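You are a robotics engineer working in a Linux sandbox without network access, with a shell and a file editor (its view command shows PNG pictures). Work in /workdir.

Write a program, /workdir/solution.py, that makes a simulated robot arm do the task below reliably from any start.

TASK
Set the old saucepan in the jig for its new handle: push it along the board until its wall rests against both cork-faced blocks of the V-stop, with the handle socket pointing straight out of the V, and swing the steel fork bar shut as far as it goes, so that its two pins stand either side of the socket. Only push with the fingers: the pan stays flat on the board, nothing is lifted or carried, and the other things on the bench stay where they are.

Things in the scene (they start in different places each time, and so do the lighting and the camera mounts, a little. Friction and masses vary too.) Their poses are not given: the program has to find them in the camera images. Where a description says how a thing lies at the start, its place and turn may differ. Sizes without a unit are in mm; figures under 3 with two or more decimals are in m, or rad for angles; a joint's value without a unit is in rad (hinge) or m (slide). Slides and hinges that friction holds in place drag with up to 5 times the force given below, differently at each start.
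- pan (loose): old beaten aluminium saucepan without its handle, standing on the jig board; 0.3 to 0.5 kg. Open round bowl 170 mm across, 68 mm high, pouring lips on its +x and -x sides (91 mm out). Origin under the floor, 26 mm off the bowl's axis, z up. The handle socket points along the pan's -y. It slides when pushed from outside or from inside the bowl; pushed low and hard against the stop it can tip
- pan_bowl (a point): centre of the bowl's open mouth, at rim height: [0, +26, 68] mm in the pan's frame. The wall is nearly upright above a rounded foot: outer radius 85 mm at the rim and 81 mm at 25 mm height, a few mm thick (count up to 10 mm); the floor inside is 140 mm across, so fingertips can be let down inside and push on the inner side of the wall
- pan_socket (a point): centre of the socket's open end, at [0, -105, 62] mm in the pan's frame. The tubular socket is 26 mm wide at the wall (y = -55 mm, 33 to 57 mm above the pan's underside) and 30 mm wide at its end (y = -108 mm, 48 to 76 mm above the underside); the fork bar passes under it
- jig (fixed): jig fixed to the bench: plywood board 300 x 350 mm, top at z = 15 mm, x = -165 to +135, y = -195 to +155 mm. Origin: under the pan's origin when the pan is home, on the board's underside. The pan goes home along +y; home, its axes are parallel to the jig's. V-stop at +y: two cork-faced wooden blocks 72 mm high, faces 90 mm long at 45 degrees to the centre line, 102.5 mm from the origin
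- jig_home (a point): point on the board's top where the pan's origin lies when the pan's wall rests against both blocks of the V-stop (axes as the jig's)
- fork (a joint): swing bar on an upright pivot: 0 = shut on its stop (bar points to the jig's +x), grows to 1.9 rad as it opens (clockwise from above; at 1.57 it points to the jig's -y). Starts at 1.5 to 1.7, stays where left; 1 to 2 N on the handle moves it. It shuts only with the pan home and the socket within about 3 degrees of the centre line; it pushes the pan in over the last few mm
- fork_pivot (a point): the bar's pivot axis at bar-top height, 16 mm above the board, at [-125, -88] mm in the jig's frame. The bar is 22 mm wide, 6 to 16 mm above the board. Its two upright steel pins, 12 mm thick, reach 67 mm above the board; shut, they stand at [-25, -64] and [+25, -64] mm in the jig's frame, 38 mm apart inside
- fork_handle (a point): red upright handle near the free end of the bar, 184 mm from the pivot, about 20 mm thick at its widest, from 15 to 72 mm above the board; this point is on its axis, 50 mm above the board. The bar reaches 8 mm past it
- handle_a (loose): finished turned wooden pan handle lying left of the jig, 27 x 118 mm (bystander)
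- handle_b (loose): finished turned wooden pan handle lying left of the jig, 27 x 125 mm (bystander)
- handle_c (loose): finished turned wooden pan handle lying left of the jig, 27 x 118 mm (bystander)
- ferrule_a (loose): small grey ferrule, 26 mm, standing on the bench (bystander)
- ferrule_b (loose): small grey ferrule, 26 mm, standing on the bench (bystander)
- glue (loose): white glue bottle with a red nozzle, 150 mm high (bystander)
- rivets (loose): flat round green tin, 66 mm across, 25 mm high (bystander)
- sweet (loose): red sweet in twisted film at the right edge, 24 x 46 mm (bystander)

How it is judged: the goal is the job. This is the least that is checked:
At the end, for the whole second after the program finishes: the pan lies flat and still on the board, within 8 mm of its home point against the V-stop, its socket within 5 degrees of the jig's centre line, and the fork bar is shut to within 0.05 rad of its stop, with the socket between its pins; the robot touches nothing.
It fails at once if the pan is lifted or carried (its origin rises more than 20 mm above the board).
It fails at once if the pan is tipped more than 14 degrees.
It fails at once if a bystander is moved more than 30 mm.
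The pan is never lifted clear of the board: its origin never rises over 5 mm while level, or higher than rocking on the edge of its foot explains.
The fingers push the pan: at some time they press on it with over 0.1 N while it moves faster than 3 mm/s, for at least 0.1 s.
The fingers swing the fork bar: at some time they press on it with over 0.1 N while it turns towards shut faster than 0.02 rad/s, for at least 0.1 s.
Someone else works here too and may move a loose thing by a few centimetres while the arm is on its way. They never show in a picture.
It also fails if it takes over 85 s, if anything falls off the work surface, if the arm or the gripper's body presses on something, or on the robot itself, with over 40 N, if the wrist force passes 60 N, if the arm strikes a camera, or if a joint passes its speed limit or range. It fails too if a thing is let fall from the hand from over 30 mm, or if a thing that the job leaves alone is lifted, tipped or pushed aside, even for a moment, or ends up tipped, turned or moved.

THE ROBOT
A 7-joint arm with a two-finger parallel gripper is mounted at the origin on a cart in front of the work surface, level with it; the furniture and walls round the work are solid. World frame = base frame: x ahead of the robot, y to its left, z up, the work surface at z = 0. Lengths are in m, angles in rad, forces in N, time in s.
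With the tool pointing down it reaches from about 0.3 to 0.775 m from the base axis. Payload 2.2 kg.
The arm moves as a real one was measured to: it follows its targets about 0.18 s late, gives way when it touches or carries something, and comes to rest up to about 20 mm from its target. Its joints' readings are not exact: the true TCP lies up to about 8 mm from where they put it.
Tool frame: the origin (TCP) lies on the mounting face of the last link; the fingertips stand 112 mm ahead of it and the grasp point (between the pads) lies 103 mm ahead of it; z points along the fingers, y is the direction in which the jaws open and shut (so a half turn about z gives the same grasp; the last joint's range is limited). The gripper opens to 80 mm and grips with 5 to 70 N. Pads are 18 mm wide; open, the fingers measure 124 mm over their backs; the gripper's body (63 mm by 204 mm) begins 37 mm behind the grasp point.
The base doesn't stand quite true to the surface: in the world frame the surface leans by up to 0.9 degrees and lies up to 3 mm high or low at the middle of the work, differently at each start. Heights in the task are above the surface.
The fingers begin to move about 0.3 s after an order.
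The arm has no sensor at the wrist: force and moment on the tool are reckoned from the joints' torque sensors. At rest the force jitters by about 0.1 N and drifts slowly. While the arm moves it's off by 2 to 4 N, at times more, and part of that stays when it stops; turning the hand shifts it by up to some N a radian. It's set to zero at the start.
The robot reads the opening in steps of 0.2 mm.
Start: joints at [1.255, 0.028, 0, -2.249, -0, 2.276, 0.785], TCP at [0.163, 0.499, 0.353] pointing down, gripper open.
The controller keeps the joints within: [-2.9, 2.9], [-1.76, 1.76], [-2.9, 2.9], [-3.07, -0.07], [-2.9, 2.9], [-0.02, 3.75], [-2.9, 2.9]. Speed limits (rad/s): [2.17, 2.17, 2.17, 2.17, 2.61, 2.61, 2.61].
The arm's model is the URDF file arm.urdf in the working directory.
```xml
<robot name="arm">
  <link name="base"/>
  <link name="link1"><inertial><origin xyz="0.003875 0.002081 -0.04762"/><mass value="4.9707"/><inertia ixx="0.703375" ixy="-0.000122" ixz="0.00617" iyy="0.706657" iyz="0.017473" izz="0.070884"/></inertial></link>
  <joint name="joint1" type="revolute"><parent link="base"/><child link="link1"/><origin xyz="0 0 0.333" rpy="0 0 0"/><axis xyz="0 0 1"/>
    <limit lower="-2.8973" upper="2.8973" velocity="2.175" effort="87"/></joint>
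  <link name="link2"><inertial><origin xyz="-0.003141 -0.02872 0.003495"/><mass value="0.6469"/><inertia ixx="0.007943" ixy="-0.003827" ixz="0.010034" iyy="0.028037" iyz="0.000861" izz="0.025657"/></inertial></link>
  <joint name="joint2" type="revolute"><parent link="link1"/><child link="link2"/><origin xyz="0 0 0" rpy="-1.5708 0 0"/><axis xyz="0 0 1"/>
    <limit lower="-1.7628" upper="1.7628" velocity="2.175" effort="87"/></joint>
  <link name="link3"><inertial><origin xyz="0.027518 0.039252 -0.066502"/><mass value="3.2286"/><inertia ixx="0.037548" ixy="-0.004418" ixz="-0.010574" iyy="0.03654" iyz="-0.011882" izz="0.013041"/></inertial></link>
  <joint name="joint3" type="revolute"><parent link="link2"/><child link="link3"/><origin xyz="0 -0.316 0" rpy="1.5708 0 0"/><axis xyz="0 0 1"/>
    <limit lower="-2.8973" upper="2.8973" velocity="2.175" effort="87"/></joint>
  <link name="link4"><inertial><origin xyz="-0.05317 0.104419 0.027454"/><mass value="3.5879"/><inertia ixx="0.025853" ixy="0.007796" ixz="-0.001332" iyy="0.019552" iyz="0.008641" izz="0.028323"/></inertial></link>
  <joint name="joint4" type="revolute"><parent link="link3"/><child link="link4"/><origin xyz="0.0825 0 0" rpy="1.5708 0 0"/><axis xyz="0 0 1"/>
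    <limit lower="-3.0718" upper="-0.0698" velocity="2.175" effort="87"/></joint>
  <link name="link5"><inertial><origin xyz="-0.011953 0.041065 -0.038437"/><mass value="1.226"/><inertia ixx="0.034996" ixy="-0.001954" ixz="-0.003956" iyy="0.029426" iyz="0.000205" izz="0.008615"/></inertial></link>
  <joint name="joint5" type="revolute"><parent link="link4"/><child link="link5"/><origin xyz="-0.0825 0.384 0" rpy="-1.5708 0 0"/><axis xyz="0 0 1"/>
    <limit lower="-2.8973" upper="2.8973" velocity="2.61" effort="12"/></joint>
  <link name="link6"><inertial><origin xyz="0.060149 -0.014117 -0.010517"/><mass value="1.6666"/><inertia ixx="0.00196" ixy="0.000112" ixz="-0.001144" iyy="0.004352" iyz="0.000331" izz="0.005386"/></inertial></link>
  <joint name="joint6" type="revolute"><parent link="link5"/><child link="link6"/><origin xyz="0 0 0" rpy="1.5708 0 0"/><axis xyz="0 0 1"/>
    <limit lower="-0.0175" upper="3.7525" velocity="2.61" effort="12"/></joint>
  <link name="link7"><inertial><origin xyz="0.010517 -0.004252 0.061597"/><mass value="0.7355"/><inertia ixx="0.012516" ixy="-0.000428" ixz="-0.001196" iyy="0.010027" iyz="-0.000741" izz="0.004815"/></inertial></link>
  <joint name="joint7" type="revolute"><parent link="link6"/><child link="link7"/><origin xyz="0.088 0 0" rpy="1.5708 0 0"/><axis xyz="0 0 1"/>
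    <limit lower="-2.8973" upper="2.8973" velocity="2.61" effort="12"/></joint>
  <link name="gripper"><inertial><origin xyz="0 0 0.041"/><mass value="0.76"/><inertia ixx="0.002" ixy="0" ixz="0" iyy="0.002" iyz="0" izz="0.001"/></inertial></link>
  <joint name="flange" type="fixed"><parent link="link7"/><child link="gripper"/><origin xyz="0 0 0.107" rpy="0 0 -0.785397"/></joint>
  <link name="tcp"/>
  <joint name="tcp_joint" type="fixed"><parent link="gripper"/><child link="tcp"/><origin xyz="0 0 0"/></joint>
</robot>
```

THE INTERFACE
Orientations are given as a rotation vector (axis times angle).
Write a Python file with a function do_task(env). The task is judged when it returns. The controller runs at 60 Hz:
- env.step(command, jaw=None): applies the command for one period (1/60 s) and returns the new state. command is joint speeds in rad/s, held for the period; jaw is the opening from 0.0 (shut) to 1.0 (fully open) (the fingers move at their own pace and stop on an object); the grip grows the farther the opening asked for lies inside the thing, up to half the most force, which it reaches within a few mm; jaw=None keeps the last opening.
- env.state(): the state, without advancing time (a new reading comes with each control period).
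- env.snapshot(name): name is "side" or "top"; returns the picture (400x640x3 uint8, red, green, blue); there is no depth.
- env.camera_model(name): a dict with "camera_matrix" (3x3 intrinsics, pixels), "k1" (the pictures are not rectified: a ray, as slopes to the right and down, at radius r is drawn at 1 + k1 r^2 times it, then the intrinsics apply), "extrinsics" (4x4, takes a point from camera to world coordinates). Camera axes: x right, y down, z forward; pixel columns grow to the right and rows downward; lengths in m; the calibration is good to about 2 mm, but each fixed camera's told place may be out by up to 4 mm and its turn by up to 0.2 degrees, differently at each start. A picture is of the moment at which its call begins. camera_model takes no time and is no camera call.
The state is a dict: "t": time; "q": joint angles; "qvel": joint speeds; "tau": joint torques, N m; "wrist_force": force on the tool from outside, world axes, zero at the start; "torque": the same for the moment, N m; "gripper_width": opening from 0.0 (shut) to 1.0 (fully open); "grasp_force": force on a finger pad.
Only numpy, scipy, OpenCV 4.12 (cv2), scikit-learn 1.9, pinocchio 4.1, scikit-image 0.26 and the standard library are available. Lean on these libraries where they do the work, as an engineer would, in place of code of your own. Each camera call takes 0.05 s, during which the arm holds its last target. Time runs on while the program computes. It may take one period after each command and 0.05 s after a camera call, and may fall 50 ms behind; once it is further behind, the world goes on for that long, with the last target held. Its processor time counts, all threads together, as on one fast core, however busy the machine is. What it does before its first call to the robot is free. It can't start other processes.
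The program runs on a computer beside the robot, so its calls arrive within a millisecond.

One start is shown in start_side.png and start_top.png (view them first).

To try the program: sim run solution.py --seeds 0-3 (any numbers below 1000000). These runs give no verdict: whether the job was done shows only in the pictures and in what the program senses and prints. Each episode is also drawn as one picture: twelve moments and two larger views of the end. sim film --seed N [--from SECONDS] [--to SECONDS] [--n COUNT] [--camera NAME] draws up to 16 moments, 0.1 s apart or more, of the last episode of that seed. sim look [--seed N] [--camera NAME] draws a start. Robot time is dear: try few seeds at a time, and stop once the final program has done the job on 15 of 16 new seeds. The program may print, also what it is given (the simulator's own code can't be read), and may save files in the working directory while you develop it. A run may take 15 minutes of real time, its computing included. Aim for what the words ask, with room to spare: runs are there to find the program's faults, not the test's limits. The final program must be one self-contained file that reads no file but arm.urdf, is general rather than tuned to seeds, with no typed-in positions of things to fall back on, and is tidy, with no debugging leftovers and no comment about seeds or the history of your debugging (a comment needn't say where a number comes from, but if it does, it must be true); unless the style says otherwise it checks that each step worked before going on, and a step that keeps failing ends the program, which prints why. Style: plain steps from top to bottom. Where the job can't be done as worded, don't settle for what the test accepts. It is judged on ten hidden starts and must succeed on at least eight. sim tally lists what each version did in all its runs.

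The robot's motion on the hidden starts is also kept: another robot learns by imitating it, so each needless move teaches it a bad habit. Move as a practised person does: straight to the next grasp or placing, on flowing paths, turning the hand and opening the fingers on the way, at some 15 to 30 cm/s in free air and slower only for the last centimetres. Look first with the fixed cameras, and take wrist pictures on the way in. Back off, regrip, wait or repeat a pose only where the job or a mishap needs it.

View /workdir/start_side.png

View /workdir/start_top.png

```bash
cd /workdir; ls -la; sim --help; sim run --help; sim look --help; sim film --help; nproc; which python python3
```

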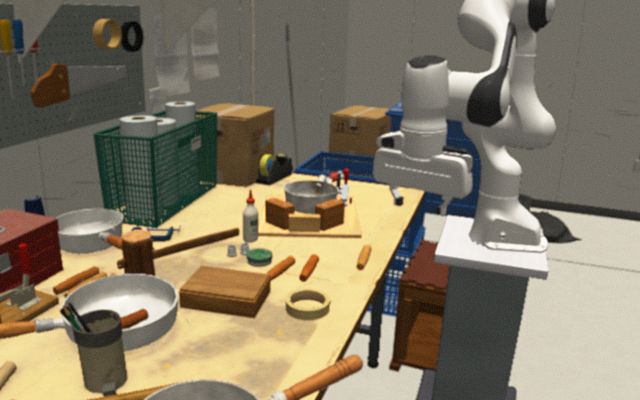

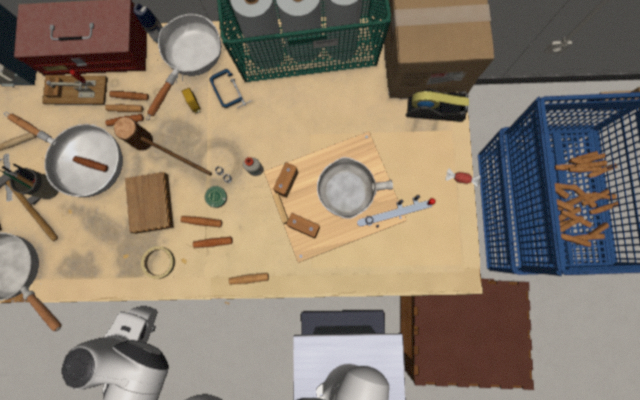

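```text
total 852
drwxr-xr-x  3 agent agent   4096 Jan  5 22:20 .
drwxr-xr-x 23 root  root    4096 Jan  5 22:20 ..
-rw-r--r--  1 agent agent   3566 Jan  1  1970 arm.urdf
drwxr-xr-x  2 agent agent   4096 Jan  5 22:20 pics
-rw-r--r--  1 agent agent 447040 Jan  1  1970 start_side.png
-rw-r--r--  1 agent agent 401942 Jan  1  1970 start_top.png
usage: sim [-h] {run,look,film,tally} ...

positional arguments:
  {run,look,film,tally}

options:
  -h, --help            show this help message and exit
usage: sim run [-h] [--seeds SEEDS] [--film] program

positional arguments:
  program

options:
  -h, --help     show this help message and exit
  --seeds SEEDS
  --film
usage: sim look [-h] [--seed SEED] [--camera CAMERA]

options:
  -h, --help       show this help message and exit
  --seed SEED
  --camera CAMERA
usage: sim film [-h] [--seed SEED] [--from START] [--to STOP] [--n N]
                [--camera CAMERA]

options:
  -h, --help       show this help message and exit
  --seed SEED
  --from START
  --to STOP
  --n N
  --camera CAMERA
4
/bin/python
/bin/python3
```

```bash
cd /workdir; mkdir -p data; cat > grab.py <<'E'
import numpy as np, pickle, os, time
def do_task(env):
    d={}
    for n in ("top","side"):
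        d[n]=[env.snapshot(n) for _ in range(3)]; d[n+"_m"]=env.camera_model(n)
    d["s"]=env.state()
    k="%.6f"%abs(d["top_m"]["extrinsics"][0][3])
    pickle.dump(d,open("data/g_%s.pkl"%k,"wb"))
    print(k,d["top_m"],d["side_m"],d["s"])
E
time sim run grab.py --seeds 0-7; ls data pics
```

```text
seed 0: ran (1.6 s)
  peaks (forces smoothed over 0.04 s; joint_speed as a share of its limit): {'wrist_N': 0.03, 'joint_speed': 0.0}
  printed:
    0.335013 {'camera_matrix': array([[454.20151288,   0.        , 318.68859191],
           [  0.        , 454.20151288, 195.01380122],
           [  0.        ,   0.        ,   1.        ]]), 'k1': -0.0007290216511012633, 'extrinsics': array([[ 0.00403829, -0.98764548,  0.15665278,  0.33501341],
           [-0.99997394, -0.00305092,  0.00654289,  0.06678584],
           [-0.00598412, -0.15667512, -0.98763207,  1.37852825],
           [ 0.        ,  0.        ,  0.        ,  1.        ]])} {'camera_matrix': array([[525.80363405,   0.        , 316.4433957 ],
           [  0.        , 525.80363405, 190.11370413],
           [  0.        ,   0.        ,   1.        ]]), 'k1': -0.12493869097341381, 'extrinsics': array([[-0.94815993, -0.08717442,  0.30560328,  0.02680876],
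           [-0.31732586,  0.31186141, -0.89557063,  1.4995034 ],
           [-0.01723502, -0.94612001, -0.3233572 ,  0.60483537],
           [ 0.        ,  0.        ,  0.        ,  1.        ]])} {'t': 0.3, 'q': array([ 1.25485297e+00,  3.49465771e-02,  7.96881870e-05, -2.24825286e+00,
            4.11359868e-05,  2.27634115e+00,  7.85399863e-01]), 'qvel': array([ 5.41591615e-04,  5.69298091e-05, -3.95957419e-04, -6.19840898e-04,
           -2.78376724e-04, -5.41615236e-04, -3.29914451e-05]), 'tau': array([  0.047115  , -30.53013584,  -0.05858071,  21.51583886,
             0.46214122,   2.47653137,   0.03219375]), 'wrist_force': array([-0.04533438, -0.02494442, -0.02783073]), 'torque': array([-0.01078792,  0.00900677, -0.00254853]), 'grasp_force': 0.0, 'gripper_width': 0.9997267080745342}
seed 1: ran (1.6 s)
  peaks (forces smoothed over 0.04 s; joint_speed as a share of its limit): {'wrist_N': 0.06, 'joint_speed': 0.0}
  printed:
    0.353970 {'camera_matrix': array([[454.20151288,   0.        , 318.68859191],
           [  0.        , 454.20151288, 195.01380122],
           [  0.        ,   0.        ,   1.        ]]), 'k1': -0.0007290216511012633, 'extrinsics': array([[-0.01915127, -0.99257942,  0.1200805 ,  0.35396961],
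           [-0.99979525,  0.01822747, -0.00878691,  0.06797753],
           [ 0.00653294, -0.1202242 , -0.99272527,  1.37497463],
           [ 0.        ,  0.        ,  0.        ,  1.        ]])} {'camera_matrix': array([[525.80363405,   0.        , 316.4433957 ],
           [  0.        , 525.80363405, 190.11370413],
           [  0.        ,   0.        ,   1.        ]]), 'k1': -0.12493869097341381, 'extrinsics': array([[-0.95242377, -0.10591574,  0.28578108,  0.05182691],
           [-0.30475017,  0.31853334, -0.89758779,  1.51020782],
           [ 0.00403788, -0.94197578, -0.33565656,  0.61762886],
           [ 0.        ,  0.        ,  0.        ,  1.        ]])} {'t': 0.3, 'q': array([ 1.25490402e+00,  3.49034396e-02,  9.32957687e-05, -2.24828281e+00,
           -1.47929155e-05,  2.27631838e+00,  7.85373063e-01]), 'qvel': array([-5.02228272e-05, -2.51604757e-04,  5.93857631e-05,  3.73881631e-04,
           -3.28368266e-04,  1.88596481e-04,  4.79058736e-04]), 'tau': array([-4.17060585e-01, -3.03672485e+01, -3.53942441e-01,  2.13446877e+01,
            4.95213184e-01,  2.39882347e+00, -7.03420265e-03]), 'wrist_force': array([-0.08139957, -0.00879324,  0.00720929]), 'torque': array([ 0.00374132,  0.00025694, -0.00297412]), 'grasp_force': 0.0, 'gripper_width': 0.9997267080745342}
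seed 2: ran (1.6 s)
  peaks (forces smoothed over 0.04 s; joint_speed as a share of its limit): {'wrist_N': 0.03, 'joint_speed': 0.0}
  printed:
    0.317732 {'camera_matrix': array([[454.20151288,   0.        , 318.68859191],
           [  0.        , 454.20151288, 195.01380122],
           [  0.        ,   0.        ,   1.        ]]), 'k1': -0.0007290216511012633, 'extrinsics': array([[-0.02879717, -0.98759118,  0.15438386,  0.31773174],
           [-0.99943744,  0.03110361,  0.01254461,  0.04572274],
           [-0.01719084, -0.15393576, -0.9879313 ,  1.39820992],
           [ 0.        ,  0.        ,  0.        ,  1.        ]])} {'camera_matrix': array([[525.80363405,   0.        , 316.4433957 ],
           [  0.        , 525.80363405, 190.11370413],
           [  0.        ,   0.        ,   1.        ]]), 'k1': -0.12493869097341381, 'extrinsics': array([[-0.94702423, -0.08135354,  0.31068747,  0.04708681],
           [-0.31987344,  0.32550213, -0.88979174,  1.49702658],
           [-0.02874173, -0.94203501, -0.33428124,  0.62079515],
           [ 0.        ,  0.        ,  0.        ,  1.        ]])} {'t': 0.3, 'q': array([ 1.25489662e+00,  3.49485466e-02,  7.54825694e-05, -2.24828946e+00,
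            2.09889407e-05,  2.27629752e+00,  7.85405236e-01]), 'qvel': array([-1.37826122e-04, -2.67661160e-04, -3.10586746e-04,  4.83602916e-04,
           -6.18056200e-04, -4.29626641e-04, -8.58789288e-05]), 'tau': array([-7.18481910e-02, -3.06619677e+01, -2.97730502e-03,  2.14154772e+01,
            4.65160975e-01,  2.36564807e+00, -1.21322547e-01]), 'wrist_force': array([ 0.03345246, -0.09328699, -0.03482827]), 'torque': array([ 0.00489724,  0.00225147, -0.00396488]), 'grasp_force': 0.0, 'gripper_width': 0.9997267080745342}
seed 3: ran (1.6 s)
  peaks (forces smoothed over 0.04 s; joint_speed as a share of its limit): {'wrist_N': 0.05, 'joint_speed': 0.0}
  printed:
    0.316178 {'camera_matrix': array([[454.20151288,   0.        , 318.68859191],
           [  0.        , 454.20151288, 195.01380122],
           [  0.        ,   0.        ,   1.        ]]), 'k1': -0.0007290216511012633, 'extrinsics': array([[-0.01235879, -0.98792381,  0.15444679,  0.31617784],
           [-0.99987327,  0.01375995,  0.00800639,  0.05371839],
           [-0.01003489, -0.15432827, -0.98796867,  1.38934806],
           [ 0.        ,  0.        ,  0.        ,  1.        ]])} {'camera_matrix': array([[525.80363405,   0.        , 316.4433957 ],
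           [  0.        , 525.80363405, 190.11370413],
           [  0.        ,   0.        ,   1.        ]]), 'k1': -0.12493869097341381, 'extrinsics': array([[-0.93925493, -0.12333239,  0.32029564,  0.01735462],
           [-0.34302282,  0.30566372, -0.88820326,  1.49746941],
           [ 0.01164147, -0.94411801, -0.32940198,  0.60029718],
           [ 0.        ,  0.        ,  0.        ,  1.        ]])} {'t': 0.3, 'q': array([ 1.25494178e+00,  3.49421098e-02,  7.00174952e-05, -2.24828734e+00,
            5.86117192e-05,  2.27632863e+00,  7.85412563e-01]), 'qvel': array([ 3.18992044e-04, -5.46663616e-05, -1.14636110e-06,  1.97499681e-04,
            4.38751713e-04, -9.86000765e-04,  3.66796347e-04]), 'tau': array([  0.3684887 , -30.58024223,   0.3258818 ,  21.31513076,
             0.42754034,   2.41799716,   0.06990785]), 'wrist_force': array([-0.06856138,  0.0281135 ,  0.01025244]), 'torque': array([-0.00207768, -0.00785616,  0.00577151]), 'grasp_force': 0.0, 'gripper_width': 0.9997267080745342}
seed 4: ran (1.6 s)
  peaks (forces smoothed over 0.04 s; joint_speed as a share of its limit): {'wrist_N': 0.05, 'joint_speed': 0.0}
  printed:
    0.350471 {'camera_matrix': array([[454.20151288,   0.        , 318.68859191],
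           [  0.        , 454.20151288, 195.01380122],
           [  0.        ,   0.        ,   1.        ]]), 'k1': -0.0007290216511012633, 'extrinsics': array([[-0.03076106, -0.9880273 ,  0.15118137,  0.35047053],
           [-0.99950855,  0.02949353, -0.01061985,  0.06996844],
           [ 0.00603383, -0.15143375, -0.98844899,  1.37481214],
           [ 0.        ,  0.        ,  0.        ,  1.        ]])} {'camera_matrix': array([[525.80363405,   0.        , 316.4433957 ],
           [  0.        , 525.80363405, 190.11370413],
           [  0.        ,   0.        ,   1.        ]]), 'k1': -0.12493869097341381, 'extrinsics': array([[-0.94145028, -0.1381928 ,  0.30752905,  0.03967542],
           [-0.33536958,  0.29018013, -0.89628273,  1.51330374],
           [ 0.034621  , -0.94694152, -0.31953582,  0.61751406],
           [ 0.        ,  0.        ,  0.        ,  1.        ]])} {'t': 0.3, 'q': array([ 1.25490460e+00,  3.49480090e-02,  8.80543054e-05, -2.24828382e+00,
            6.62458783e-06,  2.27633978e+00,  7.85386882e-01]), 'qvel': array([-1.24375128e-04,  4.97015241e-05,  1.32050647e-04, -2.19300479e-05,
           -1.38614975e-04, -1.82092497e-04,  1.22514868e-05]), 'tau': array([-3.29329359e-01, -3.02800555e+01, -2.16827682e-01,  2.15289718e+01,
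            4.31437957e-01,  2.45640348e+00, -2.80565020e-02]), 'wrist_force': array([ 0.06335577, -0.07371307,  0.06799058]), 'torque': array([-0.00610175,  0.00015814,  0.00208217]), 'grasp_force': 0.0, 'gripper_width': 0.9997267080745342}
seed 5: ran (1.6 s)
  peaks (forces smoothed over 0.04 s; joint_speed as a share of its limit): {'wrist_N': 0.04, 'joint_speed': 0.0}
  printed:
    0.311532 {'camera_matrix': array([[454.20151288,   0.        , 318.68859191],
           [  0.        , 454.20151288, 195.01380122],
           [  0.        ,   0.        ,   1.        ]]), 'k1': -0.0007290216511012633, 'extrinsics': array([[-0.01877227, -0.98610036,  0.16508691,  0.31153234],
           [-0.99975289,  0.02047953,  0.00864542,  0.04821266],
           [-0.01190616, -0.16488382, -0.98624113,  1.40017589],
           [ 0.        ,  0.        ,  0.        ,  1.        ]])} {'camera_matrix': array([[525.80363405,   0.        , 316.4433957 ],
           [  0.        , 525.80363405, 190.11370413],
           [  0.        ,   0.        ,   1.        ]]), 'k1': -0.12493869097341381, 'extrinsics': array([[-0.95193712, -0.08356343,  0.29467419,  0.05740978],
           [-0.3053915 ,  0.33272431, -0.89220545,  1.49272895],
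           [-0.02348952, -0.93931448, -0.34225219,  0.61449203],
           [ 0.        ,  0.        ,  0.        ,  1.        ]])} {'t': 0.3, 'q': array([ 1.25494614e+00,  3.49672230e-02,  1.37386355e-04, -2.24827286e+00,
            1.26434441e-05,  2.27634806e+00,  7.85386692e-01]), 'qvel': array([0.0001147 , 0.00034915, 0.0002587 , 0.00074227, 0.00061816,
           0.00105284, 0.00025566]), 'tau': array([ -0.2246794 , -30.6150256 ,  -0.11879918,  21.36946542,
             0.50306235,   2.61012602,   0.07713804]), 'wrist_force': array([ 0.00652927, -0.06963573, -0.01796212]), 'torque': array([-0.014551  ,  0.00042292,  0.00700209]), 'grasp_force': 0.0, 'gripper_width': 0.9997267080745342}
seed 6: ran (1.6 s)
  peaks (forces smoothed over 0.04 s; joint_speed as a share of its limit): {'wrist_N': 0.05, 'joint_speed': 0.0}
  printed:
    0.334873 {'camera_matrix': array([[454.20151288,   0.        , 318.68859191],
           [  0.        , 454.20151288, 195.01380122],
           [  0.        ,   0.        ,   1.        ]]), 'k1': -0.0007290216511012633, 'extrinsics': array([[ 0.02379968, -0.99015494,  0.13793757,  0.33487266],
           [-0.99970391, -0.0228724 ,  0.00830382,  0.04418756],
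           [-0.0050671 , -0.13809436, -0.99040611,  1.40135454],
           [ 0.        ,  0.        ,  0.        ,  1.        ]])} {'camera_matrix': array([[525.80363405,   0.        , 316.4433957 ],
           [  0.        , 525.80363405, 190.11370413],
           [  0.        ,   0.        ,   1.        ]]), 'k1': -0.12493869097341381, 'extrinsics': array([[-0.94447124, -0.12116156,  0.3054406 ,  0.03674393],
           [-0.32845967,  0.32152359, -0.88810857,  1.49517962],
           [ 0.00939826, -0.93911792, -0.34346647,  0.62528246],
           [ 0.        ,  0.        ,  0.        ,  1.        ]])} {'t': 0.3, 'q': array([ 1.25490708e+00,  3.49325542e-02,  1.48450601e-04, -2.24825291e+00,
            4.33891354e-06,  2.27629802e+00,  7.85395478e-01]), 'qvel': array([ 3.48344468e-04, -2.88314516e-04,  9.09108954e-05,  2.51718205e-04,
            4.85814220e-04, -8.55951152e-04,  9.70911678e-05]), 'tau': array([ -0.38670675, -30.45342587,  -0.31048787,  21.54148972,
             0.44913262,   2.49613577,   0.07249822]), 'wrist_force': array([-0.09559651, -0.1323878 , -0.01251468]), 'torque': array([-0.0095819 , -0.00363699, -0.0024866 ]), 'grasp_force': 0.0, 'gripper_width': 0.9997267080745342}
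seed 7: ran (1.6 s)
  peaks (forces smoothed over 0.04 s; joint_speed as a share of its limit): {'wrist_N': 0.03, 'joint_speed': 0.0}
  printed:
    0.328515 {'camera_matrix': array([[454.20151288,   0.        , 318.68859191],
           [  0.        , 454.20151288, 195.01380122],
           [  0.        ,   0.        ,   1.        ]]), 'k1': -0.0007290216511012633, 'extrinsics': array([[-0.01546455, -0.9895482 ,  0.14337089,  0.3285149 ],
           [-0.99976903,  0.01316282, -0.01698906,  0.06147076],
           [ 0.01492433, -0.14360051, -0.9895232 ,  1.3680114 ],
           [ 0.        ,  0.        ,  0.        ,  1.        ]])} {'camera_matrix': array([[525.80363405,   0.        , 316.4433957 ],
           [  0.        , 525.80363405, 190.11370413],
           [  0.        ,   0.        ,   1.        ]]), 'k1': -0.12493869097341381, 'extrinsics': array([[-0.94204458, -0.11719942,  0.31435059,  0.02437902],
           [-0.33533559,  0.30073178, -0.89281041,  1.47691277],
           [ 0.01010165, -0.94648016, -0.32260389,  0.59747123],
           [ 0.        ,  0.        ,  0.        ,  1.        ]])} {'t': 0.3, 'q': array([ 1.25487688e+00,  3.49281049e-02,  1.09595043e-04, -2.24828250e+00,
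           -4.96045425e-05,  2.27633237e+00,  7.85392994e-01]), 'qvel': array([-3.80493963e-04,  2.49017290e-04,  7.08794681e-04, -3.36973227e-04,
           -3.21916430e-04, -4.79546605e-05,  6.75023025e-05]), 'tau': array([  0.17272175, -30.64533164,   0.11357218,  21.36367624,
             0.41694115,   2.39723933,  -0.03355756]), 'wrist_force': array([-5.13074452e-02, -9.80572894e-05,  5.00066212e-02]), 'torque': array([ 0.00952934, -0.00485822, -0.00096301]), 'grasp_force': 0.0, 'gripper_width': 0.9997267080745342}
8 run
data:
g_0.311532.pkl
g_0.316178.pkl
g_0.317732.pkl
g_0.328515.pkl
g_0.334873.pkl
g_0.335013.pkl
g_0.350471.pkl
g_0.353970.pkl

pics:

real	0m11.819s
user	0m0.025s
sys	0m0.000s
```

```bash
cd /workdir; cd data; i=0; for k in 0.335013 0.353970 0.317732 0.316178 0.350471 0.311532 0.334873 0.328515; do mv g_$k.pkl s$i.pkl; i=$((i+1)); done; cd ..
cat > v.py <<'E'
import numpy as np, cv2, pickle
def proj(m,P):
    T=m['extrinsics'];p=(np.asarray(P)-T[:3,3])@T[:3,:3];s=p[...,:2]/p[...,2:]
    s=s*(1+m['k1']*(s**2).sum(-1,keepdims=True));K=m['camera_matrix']
    return s*[K[0,0],K[1,1]]+K[:2,2]
def load(i): return pickle.load(open(f'data/s{i}.pkl','rb'))
if __name__=='__main__':
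    for n,w,h,z in(('top',110,90,3),('side',80,50,4)):
        o=[]
        for i in range(8):
            d=load(i);c=proj(d[n+'_m'],[.55,-.02,.03]).astype(int)
            im=d[n][0][c[1]-h:c[1]+h,c[0]-w:c[0]+w]
            o.append(cv2.resize(im,None,fx=z,fy=z,interpolation=cv2.INTER_CUBIC))
        o.append(o[0]*0)
        cv2.imwrite(n+'.png',np.vstack([np.hstack(o[j:j+3]) for j in(0,3,6)])[...,::-1])
    d=load(0)
    a=cv2.resize(np.mean(d['top'],0)[125:270,255:450].astype('uint8'),None,fx=7,fy=7,interpolation=cv2.INTER_CUBIC)
    cv2.imwrite('z.png',a[...,::-1])
    a=cv2.resize(np.mean(d['side'],0)[155:245,240:380].astype('uint8'),None,fx=9,fy=9,interpolation=cv2.INTER_CUBIC)
    cv2.imwrite('z2.png',a[...,::-1])
    print(np.std(d['top'],0).mean())
E
python v.py
```

View /workdir/top.png

View /workdir/side.png

View /workdir/z.png

View /workdir/z2.png

```text
1.23293914604543
```

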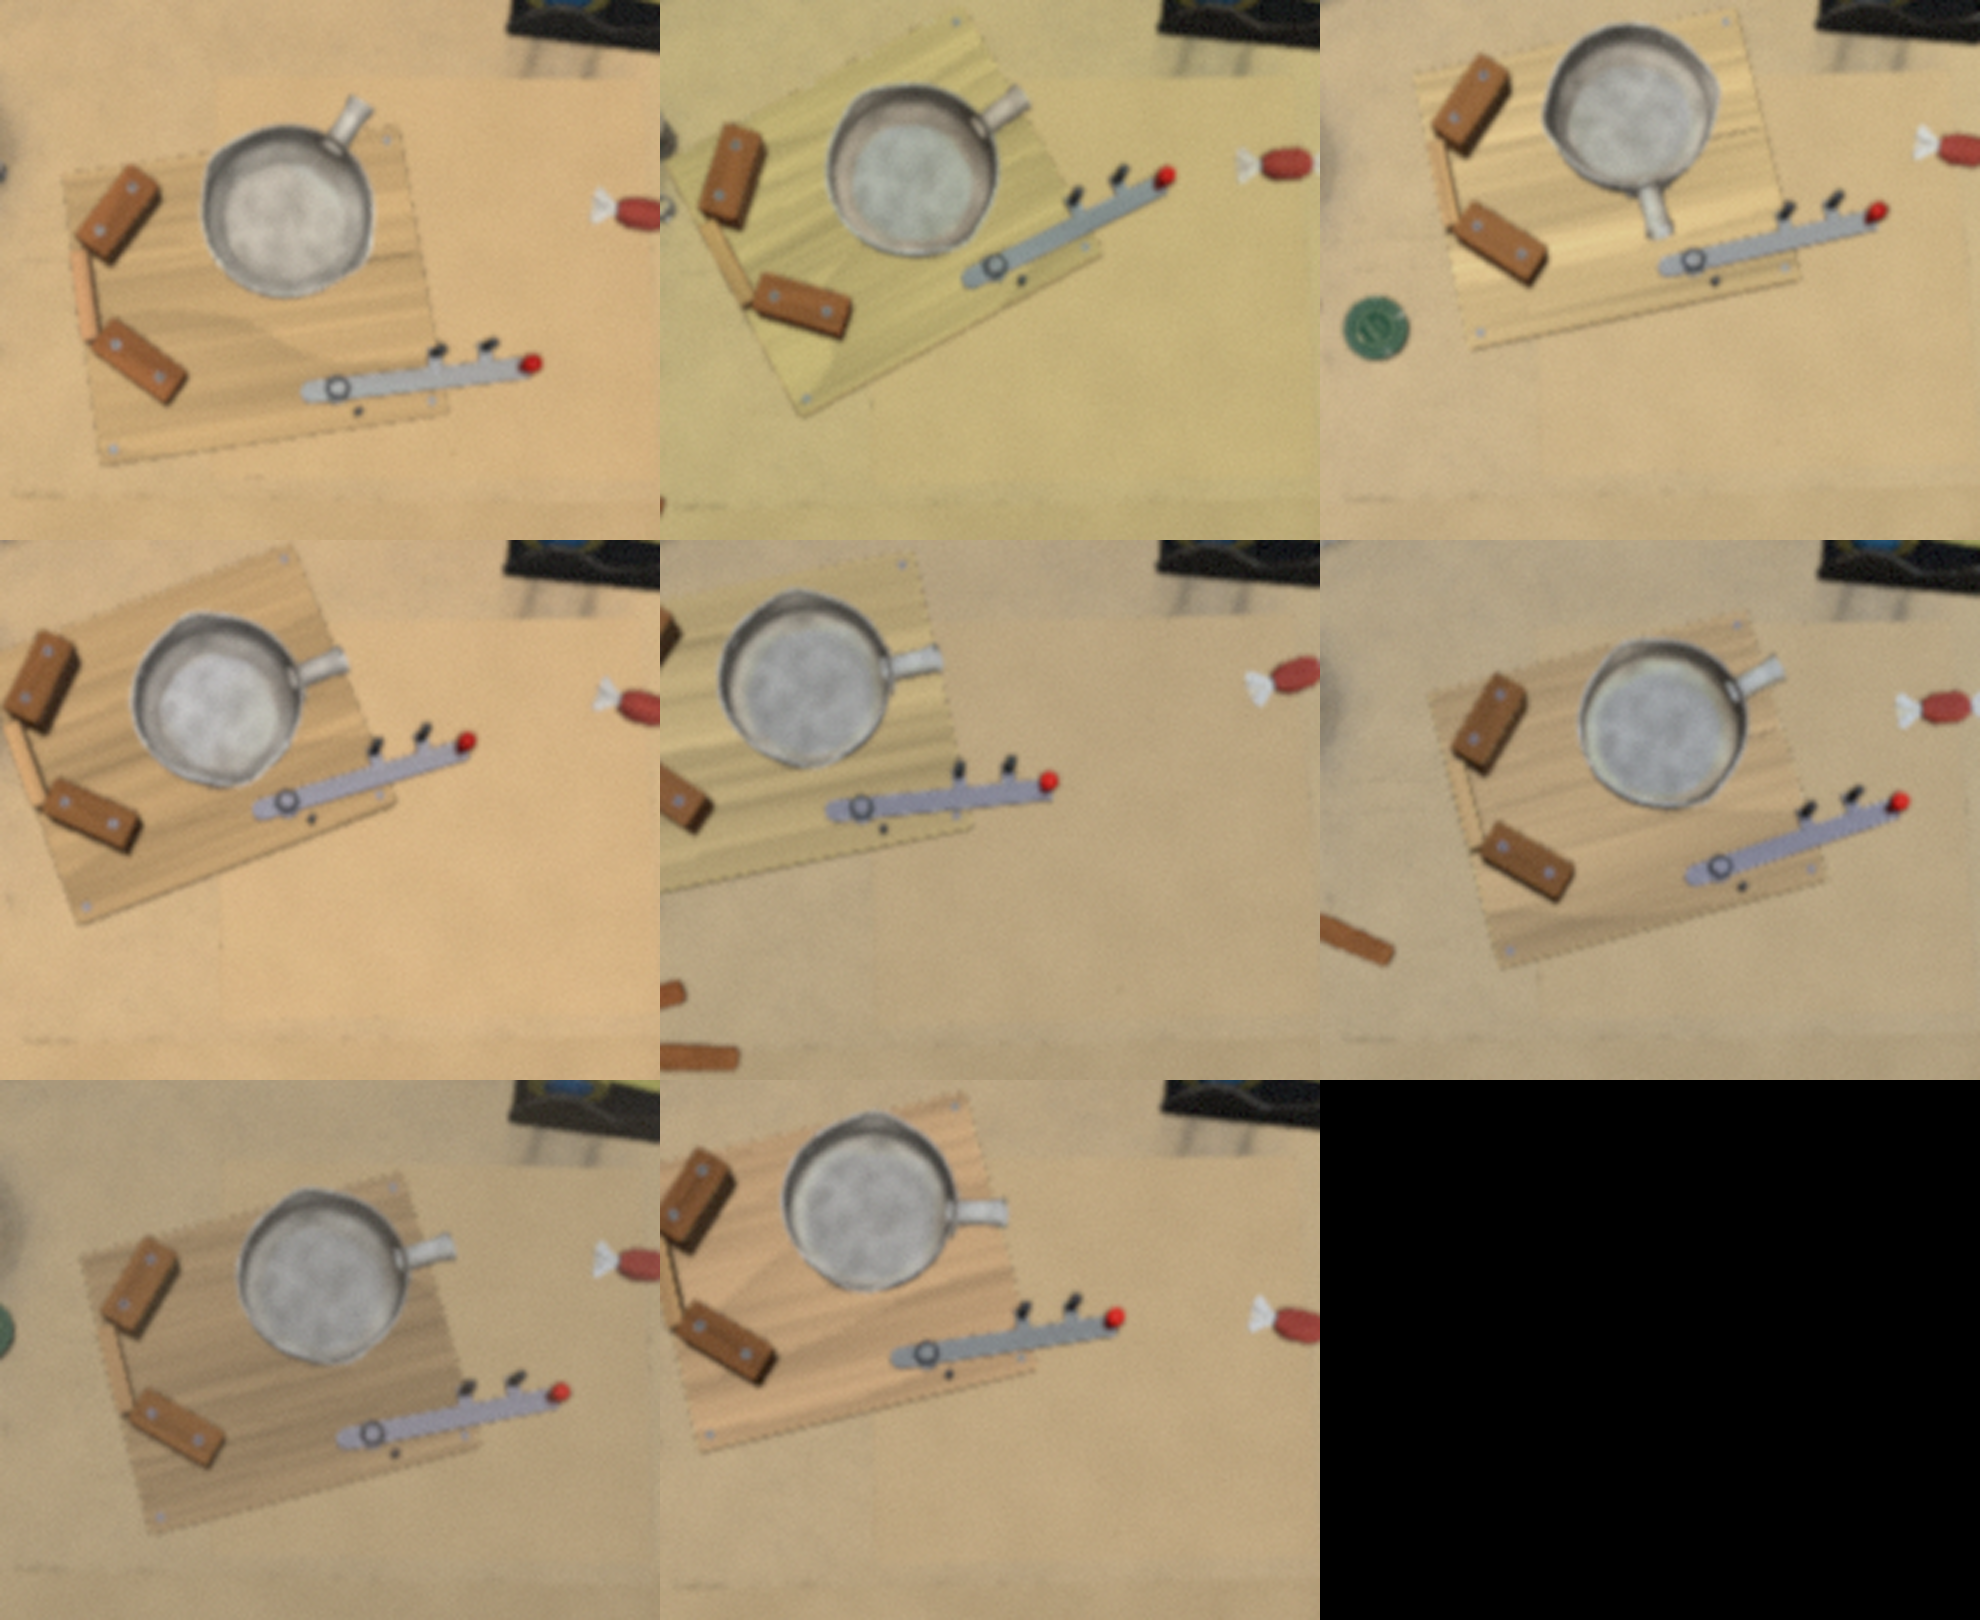

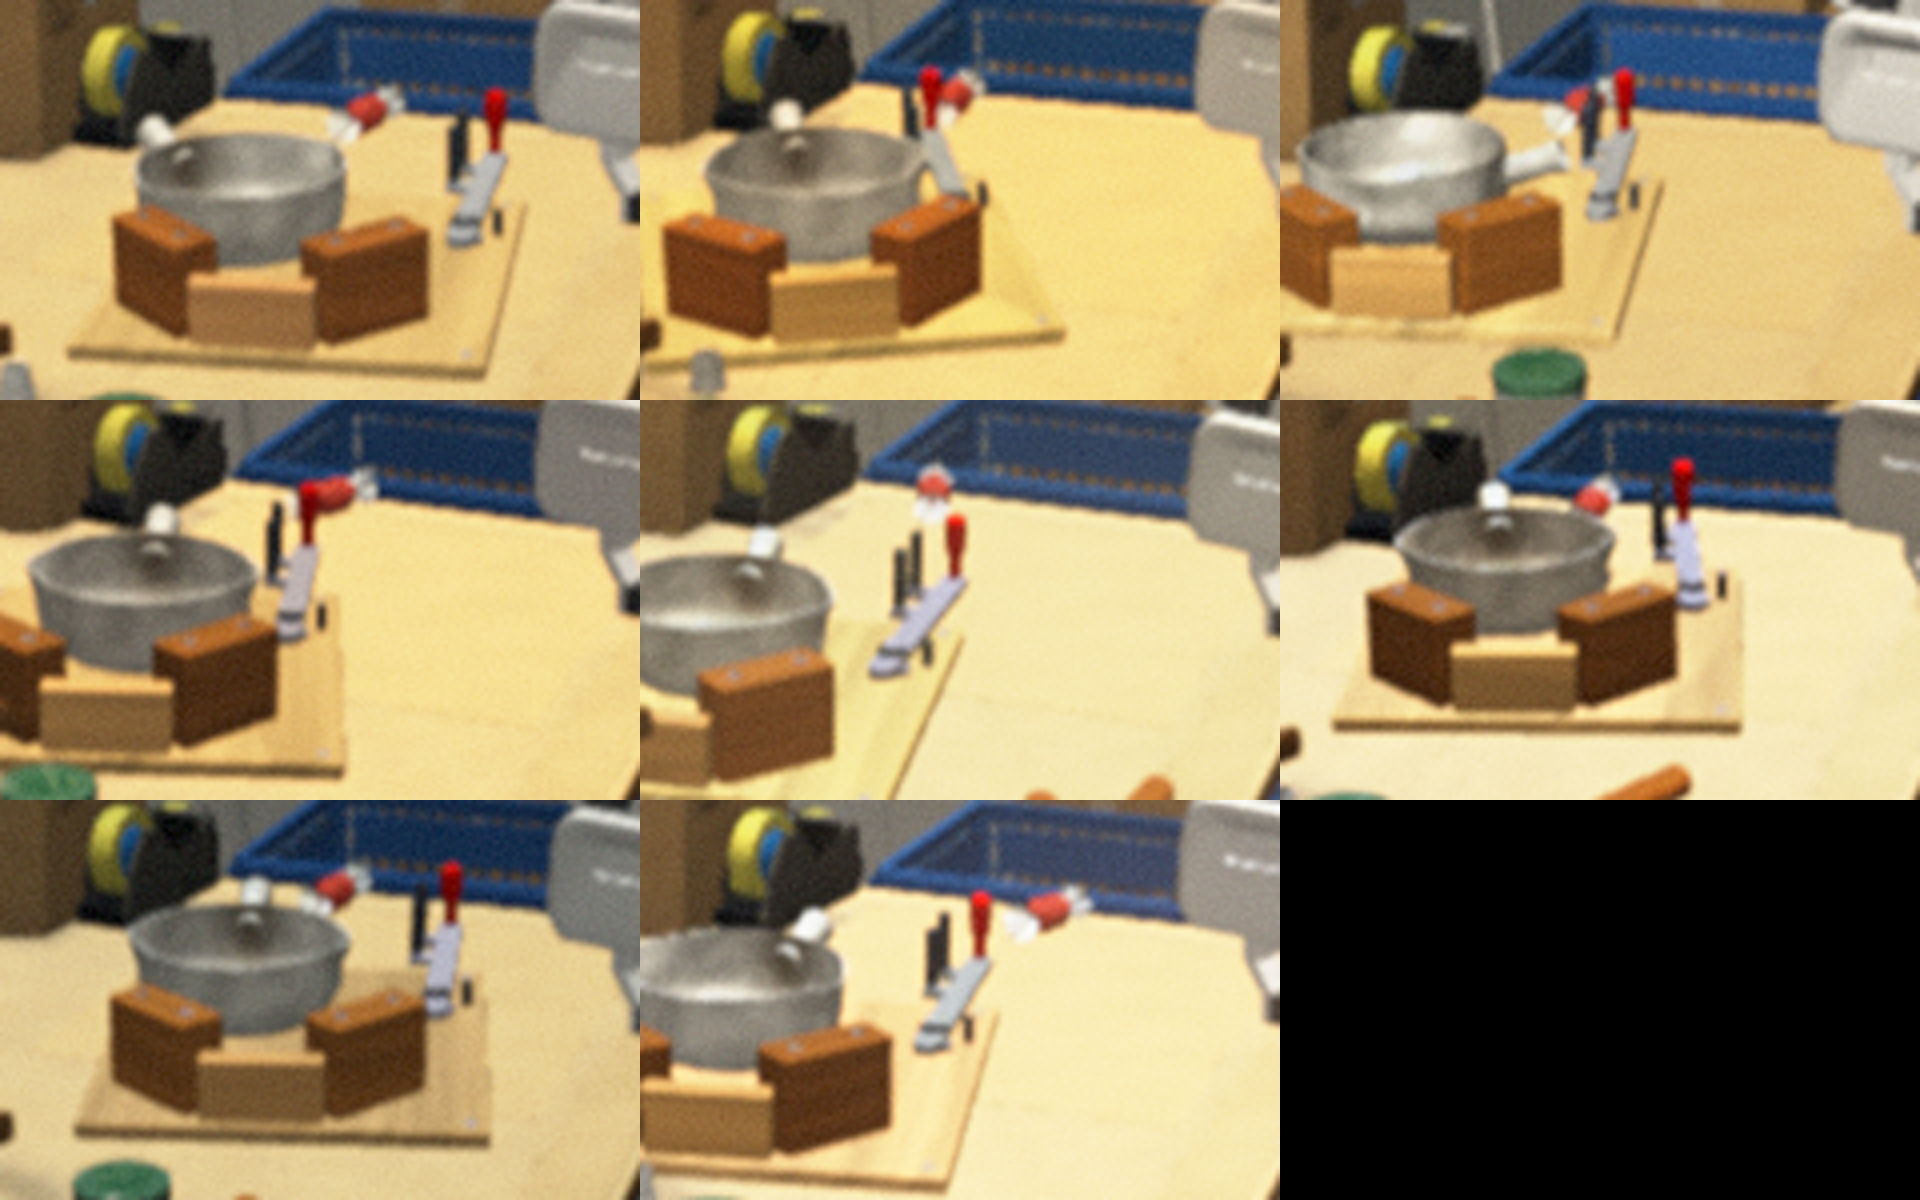

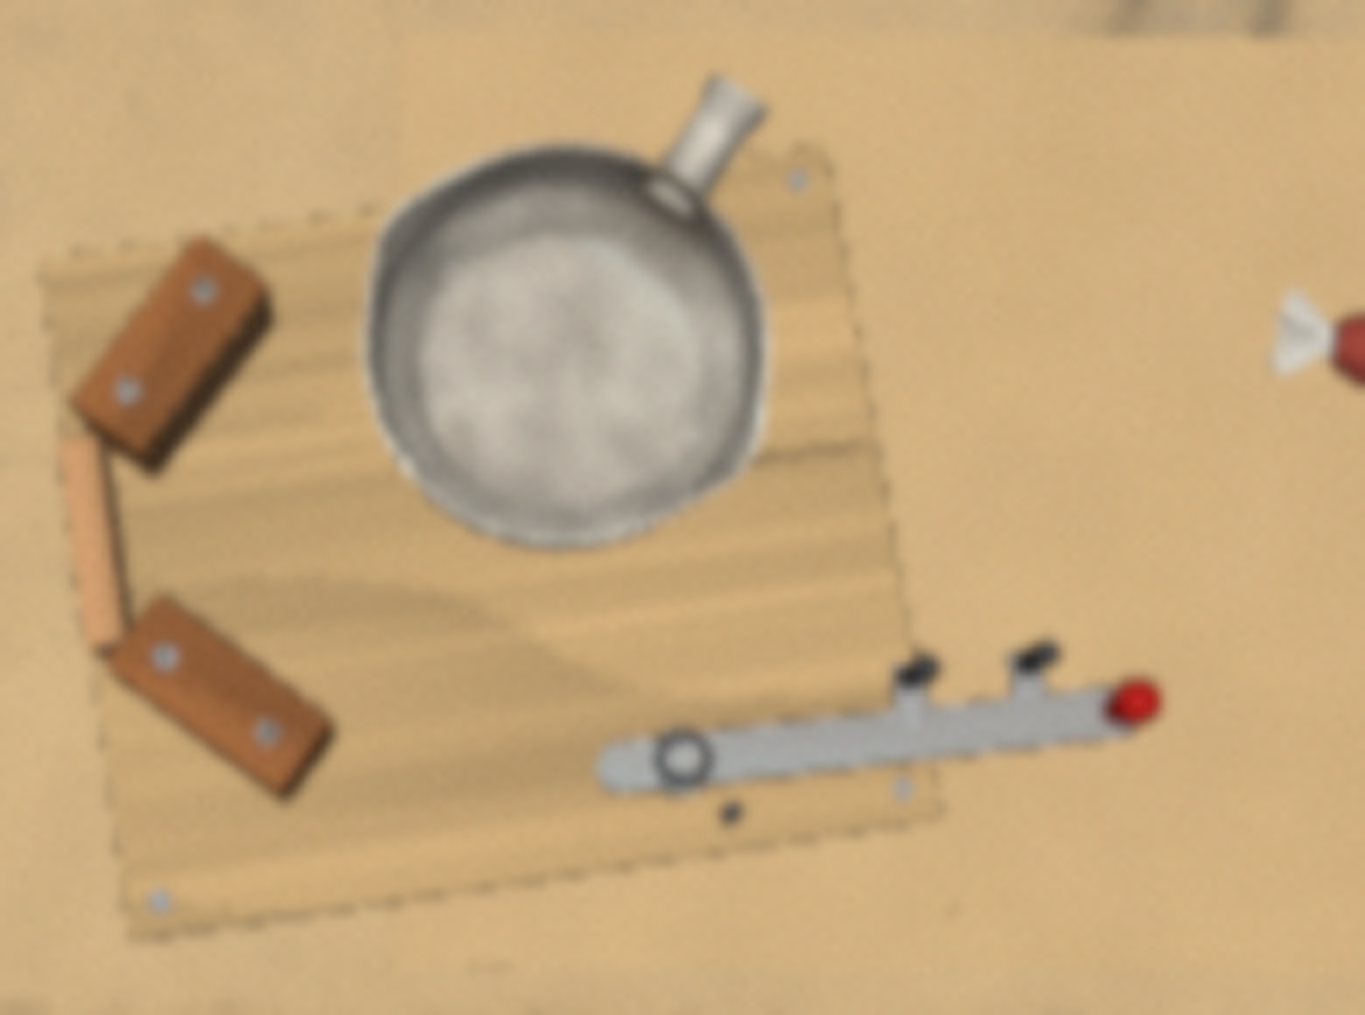

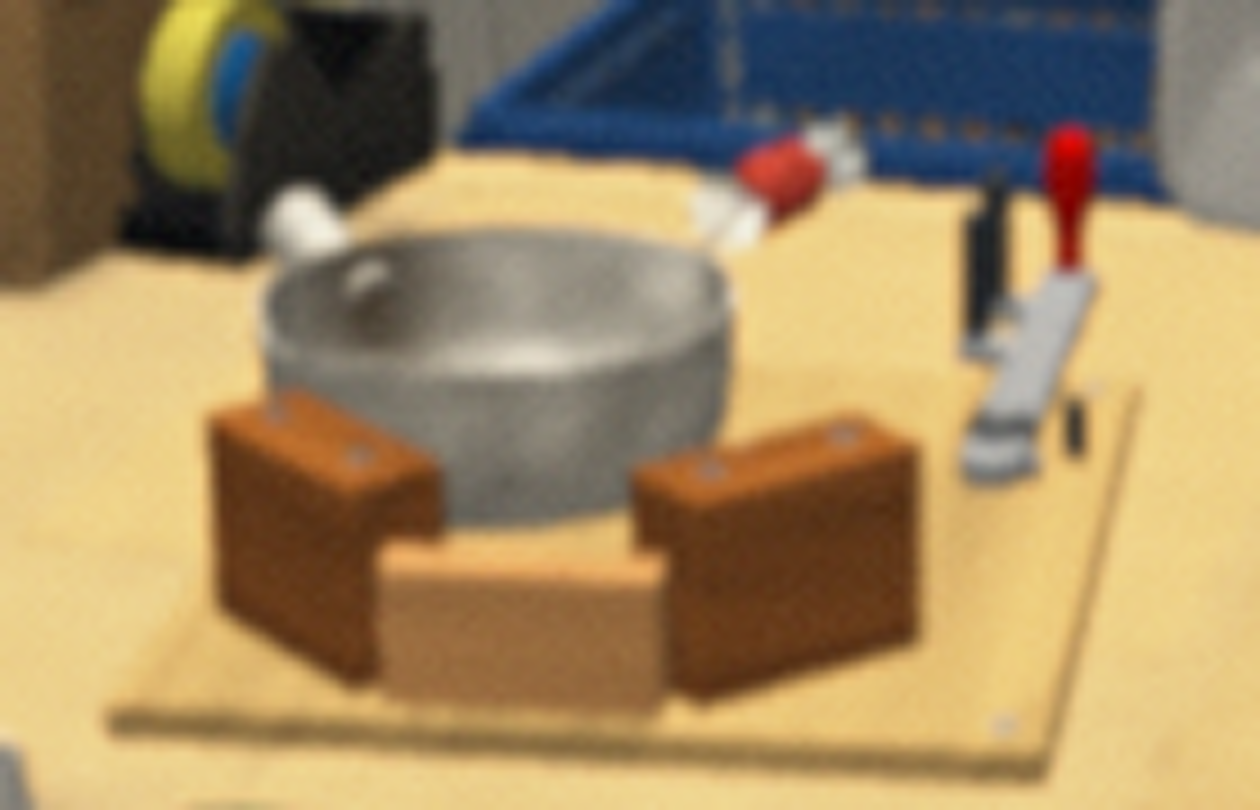

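```bash
cd /workdir; for i in $(seq 8 43); do sim look --seed $i --camera top; done | tail -2; ls pics | head -3
cat > v2.py <<'E'
from v import *
import glob,re
fs=sorted(glob.glob('pics/*top*'),key=lambda f:int(re.findall(r'\d+',f)[0]))
o=[]
for f in fs:
    a=cv2.imread(f); a=cv2.resize(a[85:295,230:490],None,fx=1.25,fy=1.25,interpolation=cv2.INTER_CUBIC); cv2.putText(a,re.findall(r'\d+',f)[0],(5,250),0,.7,(0,0,0),2);o.append(a)
print(cv2.imread(f).shape)
cv2.imwrite('z.png',np.vstack([np.hstack(o[j:j+6]) for j in range(0,36,6)]))
E
python v2.py
```

View /workdir/z.png

```text
picture: /workdir/pics/look_35.png
picture: /workdir/pics/look_36.png
look_1.png
look_10.png
look_11.png
Traceback (most recent call last):
  File "/workdir/v2.py", line 7, in <module>
    print(cv2.imread(f).shape)
                     ^
NameError: name 'f' is not defined. Did you mean: 'fs'?
```

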